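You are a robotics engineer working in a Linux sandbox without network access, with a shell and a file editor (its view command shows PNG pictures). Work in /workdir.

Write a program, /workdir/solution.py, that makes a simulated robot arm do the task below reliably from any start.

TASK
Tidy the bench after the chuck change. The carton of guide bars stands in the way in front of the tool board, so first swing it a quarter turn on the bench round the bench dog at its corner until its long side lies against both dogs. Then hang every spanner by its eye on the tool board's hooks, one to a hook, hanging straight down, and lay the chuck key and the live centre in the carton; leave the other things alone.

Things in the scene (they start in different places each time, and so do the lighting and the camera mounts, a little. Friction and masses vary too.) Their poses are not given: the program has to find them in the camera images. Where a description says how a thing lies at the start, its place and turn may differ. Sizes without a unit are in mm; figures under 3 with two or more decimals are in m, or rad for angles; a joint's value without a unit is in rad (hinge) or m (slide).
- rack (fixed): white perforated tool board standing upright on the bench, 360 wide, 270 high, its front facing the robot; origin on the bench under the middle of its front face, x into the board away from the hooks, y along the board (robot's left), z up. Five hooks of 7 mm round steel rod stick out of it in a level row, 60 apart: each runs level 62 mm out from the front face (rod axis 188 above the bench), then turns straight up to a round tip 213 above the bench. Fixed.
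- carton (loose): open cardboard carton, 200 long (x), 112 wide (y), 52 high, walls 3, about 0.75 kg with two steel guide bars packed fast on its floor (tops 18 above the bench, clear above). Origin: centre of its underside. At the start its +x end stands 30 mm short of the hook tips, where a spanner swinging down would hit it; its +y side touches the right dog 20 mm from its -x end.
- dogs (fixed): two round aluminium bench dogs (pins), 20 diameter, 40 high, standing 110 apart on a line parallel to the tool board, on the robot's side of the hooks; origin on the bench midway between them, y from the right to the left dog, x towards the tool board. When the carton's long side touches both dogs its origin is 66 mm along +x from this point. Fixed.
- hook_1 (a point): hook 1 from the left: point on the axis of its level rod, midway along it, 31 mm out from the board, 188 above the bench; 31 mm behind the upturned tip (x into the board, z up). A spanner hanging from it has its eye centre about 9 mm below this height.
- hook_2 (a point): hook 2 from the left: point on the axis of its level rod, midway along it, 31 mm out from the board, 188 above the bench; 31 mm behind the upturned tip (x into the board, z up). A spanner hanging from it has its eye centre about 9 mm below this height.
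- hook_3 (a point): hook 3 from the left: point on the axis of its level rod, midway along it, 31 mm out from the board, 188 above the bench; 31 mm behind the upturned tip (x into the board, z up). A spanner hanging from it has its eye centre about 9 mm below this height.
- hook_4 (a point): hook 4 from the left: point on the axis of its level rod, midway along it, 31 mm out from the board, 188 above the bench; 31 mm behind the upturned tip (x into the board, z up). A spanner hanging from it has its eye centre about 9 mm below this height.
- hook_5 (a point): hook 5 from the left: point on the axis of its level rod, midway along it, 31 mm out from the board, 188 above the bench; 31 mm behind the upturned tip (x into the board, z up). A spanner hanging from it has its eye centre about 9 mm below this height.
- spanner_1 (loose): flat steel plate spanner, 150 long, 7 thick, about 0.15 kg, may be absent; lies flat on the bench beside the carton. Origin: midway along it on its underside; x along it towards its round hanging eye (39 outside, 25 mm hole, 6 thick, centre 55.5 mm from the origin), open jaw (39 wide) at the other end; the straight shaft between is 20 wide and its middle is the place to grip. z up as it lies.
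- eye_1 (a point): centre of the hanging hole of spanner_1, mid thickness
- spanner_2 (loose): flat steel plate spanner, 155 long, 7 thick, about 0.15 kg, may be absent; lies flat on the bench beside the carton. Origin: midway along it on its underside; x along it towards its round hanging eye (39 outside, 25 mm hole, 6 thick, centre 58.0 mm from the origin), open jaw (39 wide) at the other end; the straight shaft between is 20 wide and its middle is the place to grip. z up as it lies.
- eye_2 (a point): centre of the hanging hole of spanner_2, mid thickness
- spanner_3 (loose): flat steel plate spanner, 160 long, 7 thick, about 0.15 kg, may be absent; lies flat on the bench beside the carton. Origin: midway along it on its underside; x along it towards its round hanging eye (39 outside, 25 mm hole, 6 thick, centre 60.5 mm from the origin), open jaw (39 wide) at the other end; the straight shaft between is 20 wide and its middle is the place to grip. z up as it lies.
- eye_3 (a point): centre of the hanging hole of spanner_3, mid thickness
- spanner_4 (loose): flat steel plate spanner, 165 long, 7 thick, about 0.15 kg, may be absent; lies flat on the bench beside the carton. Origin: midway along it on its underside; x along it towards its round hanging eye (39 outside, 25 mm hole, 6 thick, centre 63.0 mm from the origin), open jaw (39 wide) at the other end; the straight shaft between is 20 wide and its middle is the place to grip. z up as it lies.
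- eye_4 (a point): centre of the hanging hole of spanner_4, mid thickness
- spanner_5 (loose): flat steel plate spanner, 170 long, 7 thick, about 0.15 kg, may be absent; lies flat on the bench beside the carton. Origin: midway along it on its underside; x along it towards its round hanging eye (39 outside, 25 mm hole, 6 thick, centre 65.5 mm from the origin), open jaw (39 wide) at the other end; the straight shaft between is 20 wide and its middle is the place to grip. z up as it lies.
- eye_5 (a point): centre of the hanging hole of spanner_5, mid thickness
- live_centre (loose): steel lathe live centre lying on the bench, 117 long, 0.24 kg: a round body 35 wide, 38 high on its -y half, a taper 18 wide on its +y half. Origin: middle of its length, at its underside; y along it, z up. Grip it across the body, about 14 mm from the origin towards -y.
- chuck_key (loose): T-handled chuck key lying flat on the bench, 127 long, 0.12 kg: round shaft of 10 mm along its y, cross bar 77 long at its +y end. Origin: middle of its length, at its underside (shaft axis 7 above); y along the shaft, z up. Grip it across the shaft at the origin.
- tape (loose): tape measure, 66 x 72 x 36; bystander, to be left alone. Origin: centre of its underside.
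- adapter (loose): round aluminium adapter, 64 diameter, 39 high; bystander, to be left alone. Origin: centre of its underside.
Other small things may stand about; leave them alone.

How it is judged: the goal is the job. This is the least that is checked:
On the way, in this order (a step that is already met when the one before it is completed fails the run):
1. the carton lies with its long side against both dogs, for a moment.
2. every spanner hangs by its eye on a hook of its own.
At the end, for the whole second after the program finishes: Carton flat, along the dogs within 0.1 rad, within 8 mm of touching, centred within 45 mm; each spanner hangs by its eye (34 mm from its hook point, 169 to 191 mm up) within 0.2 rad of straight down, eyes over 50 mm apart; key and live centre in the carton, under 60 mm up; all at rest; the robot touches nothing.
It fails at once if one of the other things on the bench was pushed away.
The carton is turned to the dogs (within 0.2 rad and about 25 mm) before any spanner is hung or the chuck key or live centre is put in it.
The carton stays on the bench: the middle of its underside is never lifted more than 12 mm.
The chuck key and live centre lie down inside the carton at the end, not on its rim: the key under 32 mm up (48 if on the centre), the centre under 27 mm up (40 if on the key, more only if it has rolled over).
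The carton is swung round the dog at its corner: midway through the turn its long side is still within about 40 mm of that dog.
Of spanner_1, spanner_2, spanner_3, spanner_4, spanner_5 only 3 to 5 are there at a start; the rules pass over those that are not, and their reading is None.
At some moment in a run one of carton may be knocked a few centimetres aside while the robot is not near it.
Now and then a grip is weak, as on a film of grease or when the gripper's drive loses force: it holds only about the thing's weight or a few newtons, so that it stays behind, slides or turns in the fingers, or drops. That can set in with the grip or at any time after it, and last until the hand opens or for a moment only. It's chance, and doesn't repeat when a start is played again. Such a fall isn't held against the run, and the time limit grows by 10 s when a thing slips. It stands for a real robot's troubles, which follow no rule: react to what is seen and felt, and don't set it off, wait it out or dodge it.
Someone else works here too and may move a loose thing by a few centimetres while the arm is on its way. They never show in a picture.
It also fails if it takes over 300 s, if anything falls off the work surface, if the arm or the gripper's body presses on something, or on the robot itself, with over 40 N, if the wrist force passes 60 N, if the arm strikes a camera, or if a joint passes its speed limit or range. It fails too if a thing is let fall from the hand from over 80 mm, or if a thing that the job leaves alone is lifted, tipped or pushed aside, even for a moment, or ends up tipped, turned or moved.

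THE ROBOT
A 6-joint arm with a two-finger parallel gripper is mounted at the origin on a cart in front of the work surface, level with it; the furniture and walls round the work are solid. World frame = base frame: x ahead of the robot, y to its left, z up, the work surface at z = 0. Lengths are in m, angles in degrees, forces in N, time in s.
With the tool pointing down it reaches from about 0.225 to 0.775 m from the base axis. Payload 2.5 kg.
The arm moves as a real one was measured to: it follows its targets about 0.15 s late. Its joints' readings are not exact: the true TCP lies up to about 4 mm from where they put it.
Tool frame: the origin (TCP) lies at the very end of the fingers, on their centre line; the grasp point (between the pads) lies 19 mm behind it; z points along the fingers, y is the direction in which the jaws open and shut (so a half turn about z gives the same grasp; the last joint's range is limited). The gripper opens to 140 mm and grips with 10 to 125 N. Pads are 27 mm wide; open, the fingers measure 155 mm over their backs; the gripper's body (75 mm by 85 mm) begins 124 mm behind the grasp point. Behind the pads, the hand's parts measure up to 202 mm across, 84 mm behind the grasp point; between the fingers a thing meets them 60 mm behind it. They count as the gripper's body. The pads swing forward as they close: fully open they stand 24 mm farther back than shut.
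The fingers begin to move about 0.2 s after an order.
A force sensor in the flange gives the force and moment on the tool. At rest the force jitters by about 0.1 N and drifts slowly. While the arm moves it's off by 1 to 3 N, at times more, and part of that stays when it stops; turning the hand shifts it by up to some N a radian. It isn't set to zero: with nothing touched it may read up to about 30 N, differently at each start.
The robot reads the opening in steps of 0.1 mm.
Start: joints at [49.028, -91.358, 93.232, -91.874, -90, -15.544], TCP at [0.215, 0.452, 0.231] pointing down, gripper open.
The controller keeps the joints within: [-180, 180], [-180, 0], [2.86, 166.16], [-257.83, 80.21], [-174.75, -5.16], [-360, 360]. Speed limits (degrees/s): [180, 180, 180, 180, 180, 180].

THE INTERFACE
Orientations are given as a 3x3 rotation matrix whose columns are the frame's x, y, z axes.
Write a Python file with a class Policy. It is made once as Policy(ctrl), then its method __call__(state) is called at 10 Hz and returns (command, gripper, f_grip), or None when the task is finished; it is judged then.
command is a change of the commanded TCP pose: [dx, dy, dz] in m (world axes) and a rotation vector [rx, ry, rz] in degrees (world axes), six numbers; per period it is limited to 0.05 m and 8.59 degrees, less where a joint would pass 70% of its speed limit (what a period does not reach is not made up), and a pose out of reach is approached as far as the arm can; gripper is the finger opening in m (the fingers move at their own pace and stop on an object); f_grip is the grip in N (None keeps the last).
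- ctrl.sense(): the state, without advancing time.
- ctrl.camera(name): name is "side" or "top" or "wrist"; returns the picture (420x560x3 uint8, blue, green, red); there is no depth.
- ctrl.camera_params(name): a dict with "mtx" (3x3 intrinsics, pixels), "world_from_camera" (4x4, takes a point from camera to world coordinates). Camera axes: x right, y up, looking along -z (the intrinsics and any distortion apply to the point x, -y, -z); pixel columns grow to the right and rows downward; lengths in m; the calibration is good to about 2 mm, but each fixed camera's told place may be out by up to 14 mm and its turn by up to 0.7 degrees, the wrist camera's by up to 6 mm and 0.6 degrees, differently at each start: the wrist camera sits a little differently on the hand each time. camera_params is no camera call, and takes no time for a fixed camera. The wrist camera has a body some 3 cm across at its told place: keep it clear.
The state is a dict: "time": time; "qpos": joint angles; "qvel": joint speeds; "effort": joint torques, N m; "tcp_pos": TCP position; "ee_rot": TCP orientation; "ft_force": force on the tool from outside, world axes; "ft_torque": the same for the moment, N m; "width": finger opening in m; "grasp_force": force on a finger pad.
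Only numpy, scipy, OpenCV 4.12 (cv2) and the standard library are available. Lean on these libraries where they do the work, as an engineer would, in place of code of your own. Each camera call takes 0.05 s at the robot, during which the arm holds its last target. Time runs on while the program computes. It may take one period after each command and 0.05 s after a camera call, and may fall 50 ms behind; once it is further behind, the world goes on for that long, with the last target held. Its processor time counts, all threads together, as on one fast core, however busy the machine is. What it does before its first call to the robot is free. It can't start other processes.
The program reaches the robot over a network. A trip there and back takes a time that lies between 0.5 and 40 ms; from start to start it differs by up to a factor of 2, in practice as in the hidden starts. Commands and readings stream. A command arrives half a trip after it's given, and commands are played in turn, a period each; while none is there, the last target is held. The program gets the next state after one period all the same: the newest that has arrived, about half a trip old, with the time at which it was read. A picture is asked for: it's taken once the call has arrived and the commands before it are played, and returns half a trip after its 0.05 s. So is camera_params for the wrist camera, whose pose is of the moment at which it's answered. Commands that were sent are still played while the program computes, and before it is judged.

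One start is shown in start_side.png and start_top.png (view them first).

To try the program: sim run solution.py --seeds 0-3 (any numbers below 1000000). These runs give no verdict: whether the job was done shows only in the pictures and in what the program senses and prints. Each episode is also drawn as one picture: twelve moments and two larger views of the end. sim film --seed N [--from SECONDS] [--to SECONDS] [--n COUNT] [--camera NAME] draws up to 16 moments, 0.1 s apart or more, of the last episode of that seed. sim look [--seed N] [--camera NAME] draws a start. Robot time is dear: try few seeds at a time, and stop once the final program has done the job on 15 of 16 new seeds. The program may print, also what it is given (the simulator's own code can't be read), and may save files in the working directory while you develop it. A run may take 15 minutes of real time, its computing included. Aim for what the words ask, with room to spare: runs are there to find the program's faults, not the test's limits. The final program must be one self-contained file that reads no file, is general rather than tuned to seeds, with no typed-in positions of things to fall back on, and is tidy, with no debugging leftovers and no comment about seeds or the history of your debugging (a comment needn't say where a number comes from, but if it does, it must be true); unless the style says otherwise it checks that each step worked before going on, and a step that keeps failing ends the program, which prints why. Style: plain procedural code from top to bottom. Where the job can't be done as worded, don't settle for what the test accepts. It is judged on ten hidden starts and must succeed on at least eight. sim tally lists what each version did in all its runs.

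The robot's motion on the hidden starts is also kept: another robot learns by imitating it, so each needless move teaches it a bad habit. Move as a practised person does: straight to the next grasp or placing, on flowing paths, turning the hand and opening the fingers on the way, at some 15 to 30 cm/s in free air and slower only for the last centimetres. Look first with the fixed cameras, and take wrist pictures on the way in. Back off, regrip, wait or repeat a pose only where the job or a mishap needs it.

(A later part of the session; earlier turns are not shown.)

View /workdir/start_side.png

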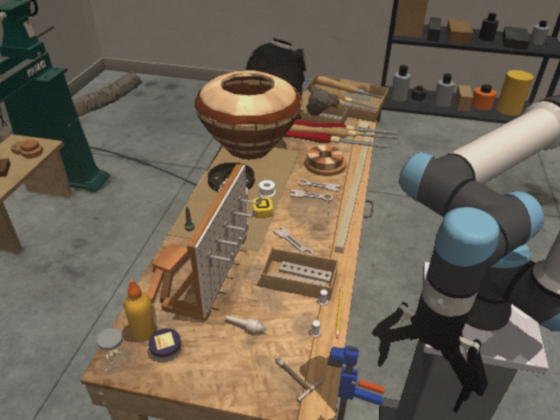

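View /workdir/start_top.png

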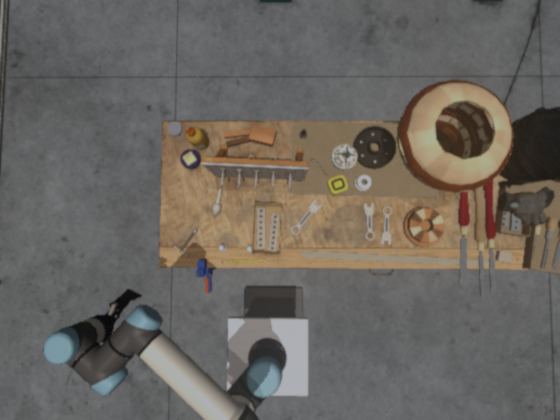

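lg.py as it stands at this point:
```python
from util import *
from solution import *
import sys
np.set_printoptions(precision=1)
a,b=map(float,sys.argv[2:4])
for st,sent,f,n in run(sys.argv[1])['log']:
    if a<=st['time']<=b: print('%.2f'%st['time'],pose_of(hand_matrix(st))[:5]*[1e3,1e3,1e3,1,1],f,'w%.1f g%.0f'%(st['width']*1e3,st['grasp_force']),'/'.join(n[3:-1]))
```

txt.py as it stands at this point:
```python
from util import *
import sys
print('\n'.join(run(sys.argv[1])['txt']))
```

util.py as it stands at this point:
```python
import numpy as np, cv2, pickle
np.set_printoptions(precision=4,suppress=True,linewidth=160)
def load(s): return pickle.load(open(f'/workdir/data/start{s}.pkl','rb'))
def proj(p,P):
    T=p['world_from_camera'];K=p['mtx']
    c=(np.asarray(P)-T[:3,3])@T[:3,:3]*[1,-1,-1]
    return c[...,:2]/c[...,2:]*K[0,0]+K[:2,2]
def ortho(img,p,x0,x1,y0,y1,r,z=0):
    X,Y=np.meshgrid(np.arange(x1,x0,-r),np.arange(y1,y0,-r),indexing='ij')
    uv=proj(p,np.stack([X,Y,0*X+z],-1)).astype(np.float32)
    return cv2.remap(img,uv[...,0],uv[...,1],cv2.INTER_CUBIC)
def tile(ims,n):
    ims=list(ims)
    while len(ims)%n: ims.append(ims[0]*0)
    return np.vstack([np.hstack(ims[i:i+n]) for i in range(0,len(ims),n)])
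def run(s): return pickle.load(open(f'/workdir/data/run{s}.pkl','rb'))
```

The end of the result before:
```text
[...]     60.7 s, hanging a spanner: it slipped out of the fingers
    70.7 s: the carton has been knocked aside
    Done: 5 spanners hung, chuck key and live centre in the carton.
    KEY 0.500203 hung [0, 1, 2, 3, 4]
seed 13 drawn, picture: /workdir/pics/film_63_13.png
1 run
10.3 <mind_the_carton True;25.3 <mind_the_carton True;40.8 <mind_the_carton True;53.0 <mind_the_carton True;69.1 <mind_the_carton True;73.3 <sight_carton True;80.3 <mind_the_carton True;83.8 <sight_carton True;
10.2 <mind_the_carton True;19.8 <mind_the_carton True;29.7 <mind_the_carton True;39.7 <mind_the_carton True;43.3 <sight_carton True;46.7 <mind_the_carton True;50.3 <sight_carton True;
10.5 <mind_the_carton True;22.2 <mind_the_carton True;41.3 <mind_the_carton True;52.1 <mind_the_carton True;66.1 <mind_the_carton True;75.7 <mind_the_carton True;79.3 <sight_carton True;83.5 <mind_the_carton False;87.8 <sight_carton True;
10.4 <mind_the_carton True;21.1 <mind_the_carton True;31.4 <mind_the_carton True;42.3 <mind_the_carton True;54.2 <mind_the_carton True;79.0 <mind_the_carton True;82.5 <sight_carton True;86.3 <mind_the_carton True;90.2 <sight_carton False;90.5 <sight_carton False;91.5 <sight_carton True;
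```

```bash
cd /workdir; python3 lg.py 13 56.1 57; python3 lg.py 13 59.9 60.8;python3 lg.py 13 63.4 64.6; python3 lg.py 107 53.8 54.7; python3 lg.py 102 12.1 13; python3 txt.py 13 | awk '$1>53&&$1<64' | grep -E 'fit_sp|choose'|cut -c1-130; python3 txt.py 102 | awk '$1<34' | grep -E 'track <(check|look)|measure_rack'; python3 txt.py 103 | grep -E 'track <(check|look)'; python3 -c "
from util import *
for s in 102,103: print([(i,d['dogs'][[0,1,3]]) for i,d in enumerate(run(s)['views'])][4:36:5])"
```

```text
56.17 [ 535.7 -505.     7.3  178.6  -20. ] [ 0.7  0.1 -0.3] w38.0 g0 pick_spanner/close_on/hold
56.27 [ 535.8 -505.     7.2  178.6  -20. ] [ 0.4  0.2 -0. ] w38.0 g0 pick_spanner/close_on/hold
56.38 [ 535.8 -505.1    7.4  178.6  -20. ] [-1.7  0.9  6.8] w16.6 g42 pick_spanner/close_on/hold
56.48 [ 535.8 -505.2    7.6  178.6  -20. ] [-0.8 -0.1  2. ] w15.9 g52 pick_spanner/lift/move/follow
56.58 [ 535.7 -505.1    7.7  178.6  -20. ] [ 0.1 -0.1 -1.9] w15.9 g52 pick_spanner/lift/move/follow
56.67 [ 535.6 -504.8    9.5  178.6  -20. ] [ 0.6 -0.5 -2.3] w18.7 g15 pick_spanner/lift/move/follow
56.77 [ 535.6 -504.9   14.8  178.6  -20. ] [-0.4  0.7  0.1] w13.9 g0 
56.88 [ 535.6 -504.9   23.3  178.4  -19.9] [-0.4 -0.2 -0.1] w0.0 g0 hold
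56.98 [ 535.6 -504.3   35.2  177.3  -19.7] [-1.  -0.8  1.2] w0.0 g0 hold
59.92 [ 535.1 -504.7    7.7  178.7  -20. ] [-0.  -0.5  0. ] w38.0 g0 pick_spanner/close_on/hold
60.02 [ 535.1 -504.7    7.4  178.7  -20. ] [ 0.1 -0.1  0.8] w38.0 g0 pick_spanner/close_on/hold
60.12 [ 535.1 -504.7    7.3  178.7  -20. ] [ 0.3 -0.1  0.1] w38.0 g0 pick_spanner/close_on/hold
60.23 [ 535.2 -504.8    7.4  178.7  -20. ] [-1.9  0.2  7.1] w16.6 g42 pick_spanner/close_on/hold
60.33 [ 535.2 -504.9    7.6  178.7  -20. ] [-0.9 -0.3  1.6] w15.9 g52 pick_spanner/lift/move/follow
60.42 [ 535.1 -504.8    7.7  178.7  -20. ] [ 0.3 -0.1 -2.2] w15.9 g52 pick_spanner/lift/move/follow
60.52 [ 535.  -504.5    9.6  178.7  -20. ] [ 0.1 -0.  -1.4] w19.4 g6 pick_spanner/lift/move/follow
60.62 [ 535.1 -504.6   14.9  178.7  -20. ] [ 0.1  0.6 -0.3] w17.0 g0 
60.73 [ 535.  -504.6   23.4  178.5  -19.9] [-0.4 -0.1 -0.4] w0.0 g0 hold
63.49 [ 534.7 -504.4   12.2  178.9  -20. ] [-0.3 -0.4 -0.5] w38.0 g0 pick_spanner/set_down
63.59 [ 534.7 -504.4   10.1  178.9  -20. ] [ 0.4 -0.2 -0.1] w38.0 g0 pick_spanner/set_down
63.69 [ 534.8 -504.4    8.6  178.9  -20. ] [ 0.2 -0.2  0. ] w38.0 g0 pick_spanner/set_down
63.79 [ 534.8 -504.4    7.7  178.9  -20. ] [0.4 0.3 0.3] w38.0 g0 pick_spanner/close_on/hold
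63.89 [ 534.8 -504.4    7.4  178.9  -20. ] [0.3 0.2 0.1] w38.0 g0 pick_spanner/close_on/hold
63.99 [ 534.8 -504.4    7.4  178.9  -20. ] [0.2 0.4 0.1] w38.0 g0 pick_spanner/close_on/hold
64.09 [ 534.8 -504.6    7.5  178.9  -20. ] [-1.1  0.   6.9] w16.6 g42 pick_spanner/close_on/hold
64.19 [ 534.9 -504.7    7.6  178.9  -20. ] [-0.1 -0.3  2.4] w15.9 g52 pick_spanner/lift/move/follow
64.29 [ 534.8 -504.5    7.8  178.9  -20. ] [ 0.2 -0.1 -1.7] w15.9 g51 pick_spanner/lift/move/follow
64.39 [ 534.6 -504.2    9.6  178.8  -20. ] [-0.2  0.3 -2.1] w15.9 g51 pick_spanner/lift/move/follow
64.49 [ 534.6 -504.2   14.8  178.8  -20. ] [ 0.1 -0.  -2.2] w15.9 g51 
64.59 [ 534.5 -504.2   23.2  178.6  -19.9] [-0.6 -0.6 -1.8] w15.9 g51 
53.85 [ 535.7 -403.8    6.     5.7  -15. ] [-0.2  0.4  0.4] w38.0 g0 pick_spanner/close_on/hold
53.95 [ 535.7 -403.8    5.7    5.7  -15. ] [0.3 0.8 0.5] w38.0 g0 pick_spanner/close_on/hold
54.05 [ 535.8 -403.9    5.6    5.7  -15. ] [0.1 0.5 0.5] w38.0 g0 pick_spanner/close_on/hold
54.15 [ 535.9 -404.3    6.2    5.6  -15. ] [-0.6  0.4 13.2] w16.6 g45 pick_spanner/close_on/hold
54.25 [ 536.  -404.3    6.3    5.6  -14.9] [ 0.3 -0.5  6. ] w16.1 g52 pick_spanner/lift/move/follow
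54.35 [ 535.9 -404.1    6.5    5.6  -14.9] [0.7 0.1 1.4] w16.1 g52 pick_spanner/lift/move/follow
54.45 [ 535.6 -403.7    8.1    5.7  -15. ] [-0.5 -0.3 -3.1] w19.2 g10 pick_spanner/lift/move/follow
54.55 [ 535.6 -403.7   13.2    5.7  -15. ] [-0.2 -0.4 -0.9] w18.6 g1 
54.65 [ 535.7 -403.6   21.9    5.7  -14.9] [-0.2 -0.4 -1.2] w0.0 g0 hold
12.12 [ 547.9 -194.6    7.4 -173.5  -20. ] [-0.3 -0.4 -0.3] w38.0 g0 pick_spanner/close_on/hold
12.22 [ 547.9 -194.6    7.1 -173.5  -20. ] [ 0.  -1.  -0.2] w38.0 g0 pick_spanner/close_on/hold
12.32 [ 547.9 -194.6    7.1 -173.5  -20. ] [-0.2 -0.2 -0.1] w38.0 g0 pick_spanner/close_on/hold
12.43 [ 548.  -194.6    7.1 -173.5  -20. ] [-0.7  0.4  8.2] w16.6 g41 pick_spanner/close_on/hold
12.53 [ 548.1 -194.8    7.3 -173.5  -20. ] [0.3 0.2 2.5] w15.8 g51 pick_spanner/lift/move/follow
12.62 [ 547.9 -194.6    7.4 -173.5  -20. ] [-0.2  0.4 -2.5] w15.8 g51 pick_spanner/lift/move/follow
12.72 [ 547.7 -194.5    9.4 -173.5  -20. ] [ 0.4 -0.2 -1.4] w19.3 g7 pick_spanner/lift/move/follow
12.82 [ 547.8 -194.5   14.7 -173.5  -20. ] [-0.3 -0.1 -0.8] w12.3 g0 
12.93 [ 547.8 -194.5   23.2 -173.7  -19.9] [ 0.7 -0.   0.8] w0.0 g0 hold
54.2 v46 fit_spanner <measure_spanner (0.9091, [ 529.8 -504.7    1.2  178.6   -0.    -0. ], 0.1510)
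54.2 v46 fit_spanner <measure_spanner (0.8756, [ 529.2 -504.3    2.5  178.6   -0.    -0. ], 0.1500)
54.2 v46 choose_spanner_grip <pick_spanner [ -6.1   0.    5.6   0.  -20.    0. ]
54.8 v47 fit_spanner <measure_spanner (0.9529, [ 530.1 -504.8    1.2  178.6    0.     0. ], 0.1508)
54.8 v47 fit_spanner <measure_spanner (0.9451, [ 529.4 -504.8    2.2  178.6    0.     0. ], 0.1500)
55.2 v48 fit_spanner <measure_spanner (0.9840, [ 530.1 -504.9    1.2  178.6    0.    -0. ], 0.1506)
55.2 v48 fit_spanner <measure_spanner (0.9840, [ 529.6 -504.9    2.   178.6    0.    -0. ], 0.1500)
57.9 v49 choose_spanner_grip <pick_spanner [ -6.1   0.    5.6   0.  -20.    0. ]
58.3 v50 fit_spanner <measure_spanner (0.8980, [ 529.3 -504.6    1.3  178.6    0.    -0. ], 0.1508)
58.3 v50 fit_spanner <measure_spanner (0.8902, [ 528.7 -504.5    2.5  178.6   -0.    -0. ], 0.1500)
58.6 v51 fit_spanner <measure_spanner (0.9920, [ 529.4 -504.5    1.3  178.7    0.     0. ], 0.1507)
58.6 v51 fit_spanner <measure_spanner (0.9922, [ 528.8 -504.5    2.2  178.8    0.    -0. ], 0.1500)
59.1 v52 fit_spanner <measure_spanner (0.9760, [ 529.6 -504.6    1.3  178.8    0.     0. ], 0.1507)
59.1 v52 fit_spanner <measure_spanner (0.9520, [ 529.  -504.6    2.   178.7    0.     0. ], 0.1500)
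61.7 v53 choose_spanner_grip <pick_spanner [ -6.1   0.    5.6   0.  -20.    0. ]
62.1 v54 fit_spanner <measure_spanner (0.9059, [ 529.1 -504.3    1.4  178.6    0.     0. ], 0.1509)
62.1 v54 fit_spanner <measure_spanner (0.9059, [ 528.4 -504.2    2.3  178.7    0.     0. ], 0.1500)
62.5 v55 fit_spanner <measure_spanner (0.9920, [ 529.  -504.3    1.4  178.9    0.     0. ], 0.1506)
62.5 v55 fit_spanner <measure_spanner (0.9922, [ 528.5 -504.3    2.2  178.9    0.     0. ], 0.1500)
62.9 v56 fit_spanner <measure_spanner (0.9760, [ 529.2 -504.3    1.4  178.9    0.     0. ], 0.1507)
62.9 v56 fit_spanner <measure_spanner (0.9600, [ 528.7 -504.3    2.1  178.9    0.     0. ], 0.1500)
2.9 v4 track <look_at_carton [510.8 -20.5   0.   -1.7   0.    0. ]
3.4 v5 track <look_at_carton [510.8 -20.5   0.   -1.7   0.    0. ]
8.8 v6 track <look_at_carton [493.2  90.    0.   88.9   0.    0. ]
8.8 v7 track <check_carton [496.2  86.2   0.   88.9   0.    0. ]
10.3 v8 track <check_carton [494.7  87.7   0.   89.4   0.    0. ]
13.9 v12 track <check_carton [494.7  87.7   0.   89.4   0.    0. ]
19.6 v16 fit_outline <measure_rack (0.95, [702.3  17.5   3.9  -1.2  -0.1  -0.2], 0.0000)
20.0 v17 fit_outline <measure_rack (0.99, [702.3  17.5   4.4  -1.3  -0.   -0.2], 0.0000)
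23.3 v20 track <check_carton None
25.3 v21 track <check_carton [494.7  87.7   0.   89.4   0.    0. ]
33.0 v29 track <check_carton [499.2  95.5   0.   95.6   0.    0. ]
3.0 v5 track <look_at_carton [516.5 -51.5   0.    2.8   0.    0. ]
3.5 v6 track <look_at_carton [516.5 -51.5   0.    2.8   0.    0. ]
8.9 v7 track <look_at_carton [493.6  58.6   0.   92.8   0.    0. ]
8.9 v8 track <check_carton [495.1  57.9   0.   92.8   0.    0. ]
10.2 v9 track <check_carton [494.3  59.4   0.   93.3   0.    0. ]
17.7 v17 track <check_carton [497.3  62.6   0.   96.7   0.    0. ]
19.8 v18 track <check_carton [494.3  57.9   0.   92.8   0.    0. ]
27.6 v26 track <check_carton [494.3  58.6   0.   92.8   0.    0. ]
29.7 v27 track <check_carton [494.3  57.9   0.   92.8   0.    0. ]
37.1 v36 track <check_carton [494.3  57.9   0.   92.8   0.    0. ]
39.7 v37 track <check_carton [490.6 100.6   0.   95.    0.    0. ]
43.3 v41 track <check_carton [492.8 107.4   0.   92.8   0.    0. ]
45.6 v43 track <check_carton None
46.7 v44 track <check_carton [492.1 105.1   0.   92.8   0.    0. ]
50.3 v48 track <check_carton [492.1 106.6   0.   92.8   0.    0. ]
53.2 v50 track <look_at_carton [492.1 106.6   0.   92.8   0.    0. ]
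55.6 v51 track <look_at_carton [492.1 107.4   0.   93.3   0.    0. ]
56.0 v52 track <look_at_carton [492.1 107.4   0.   93.3   0.    0. ]
59.7 v53 track <look_at_carton [493.1  62.1   0.   93.1   0.    0. ]
Traceback (most recent call last):
  File "<string>", line 3, in <module>
    for s in 102,103: print([(i,d['dogs'][[0,1,3]]) for i,d in enumerate(run(s)['views'])][4:36:5])
                                ~~~~~~~~~^^^^^^^^^
TypeError: 'NoneType' object is not subscriptable
```

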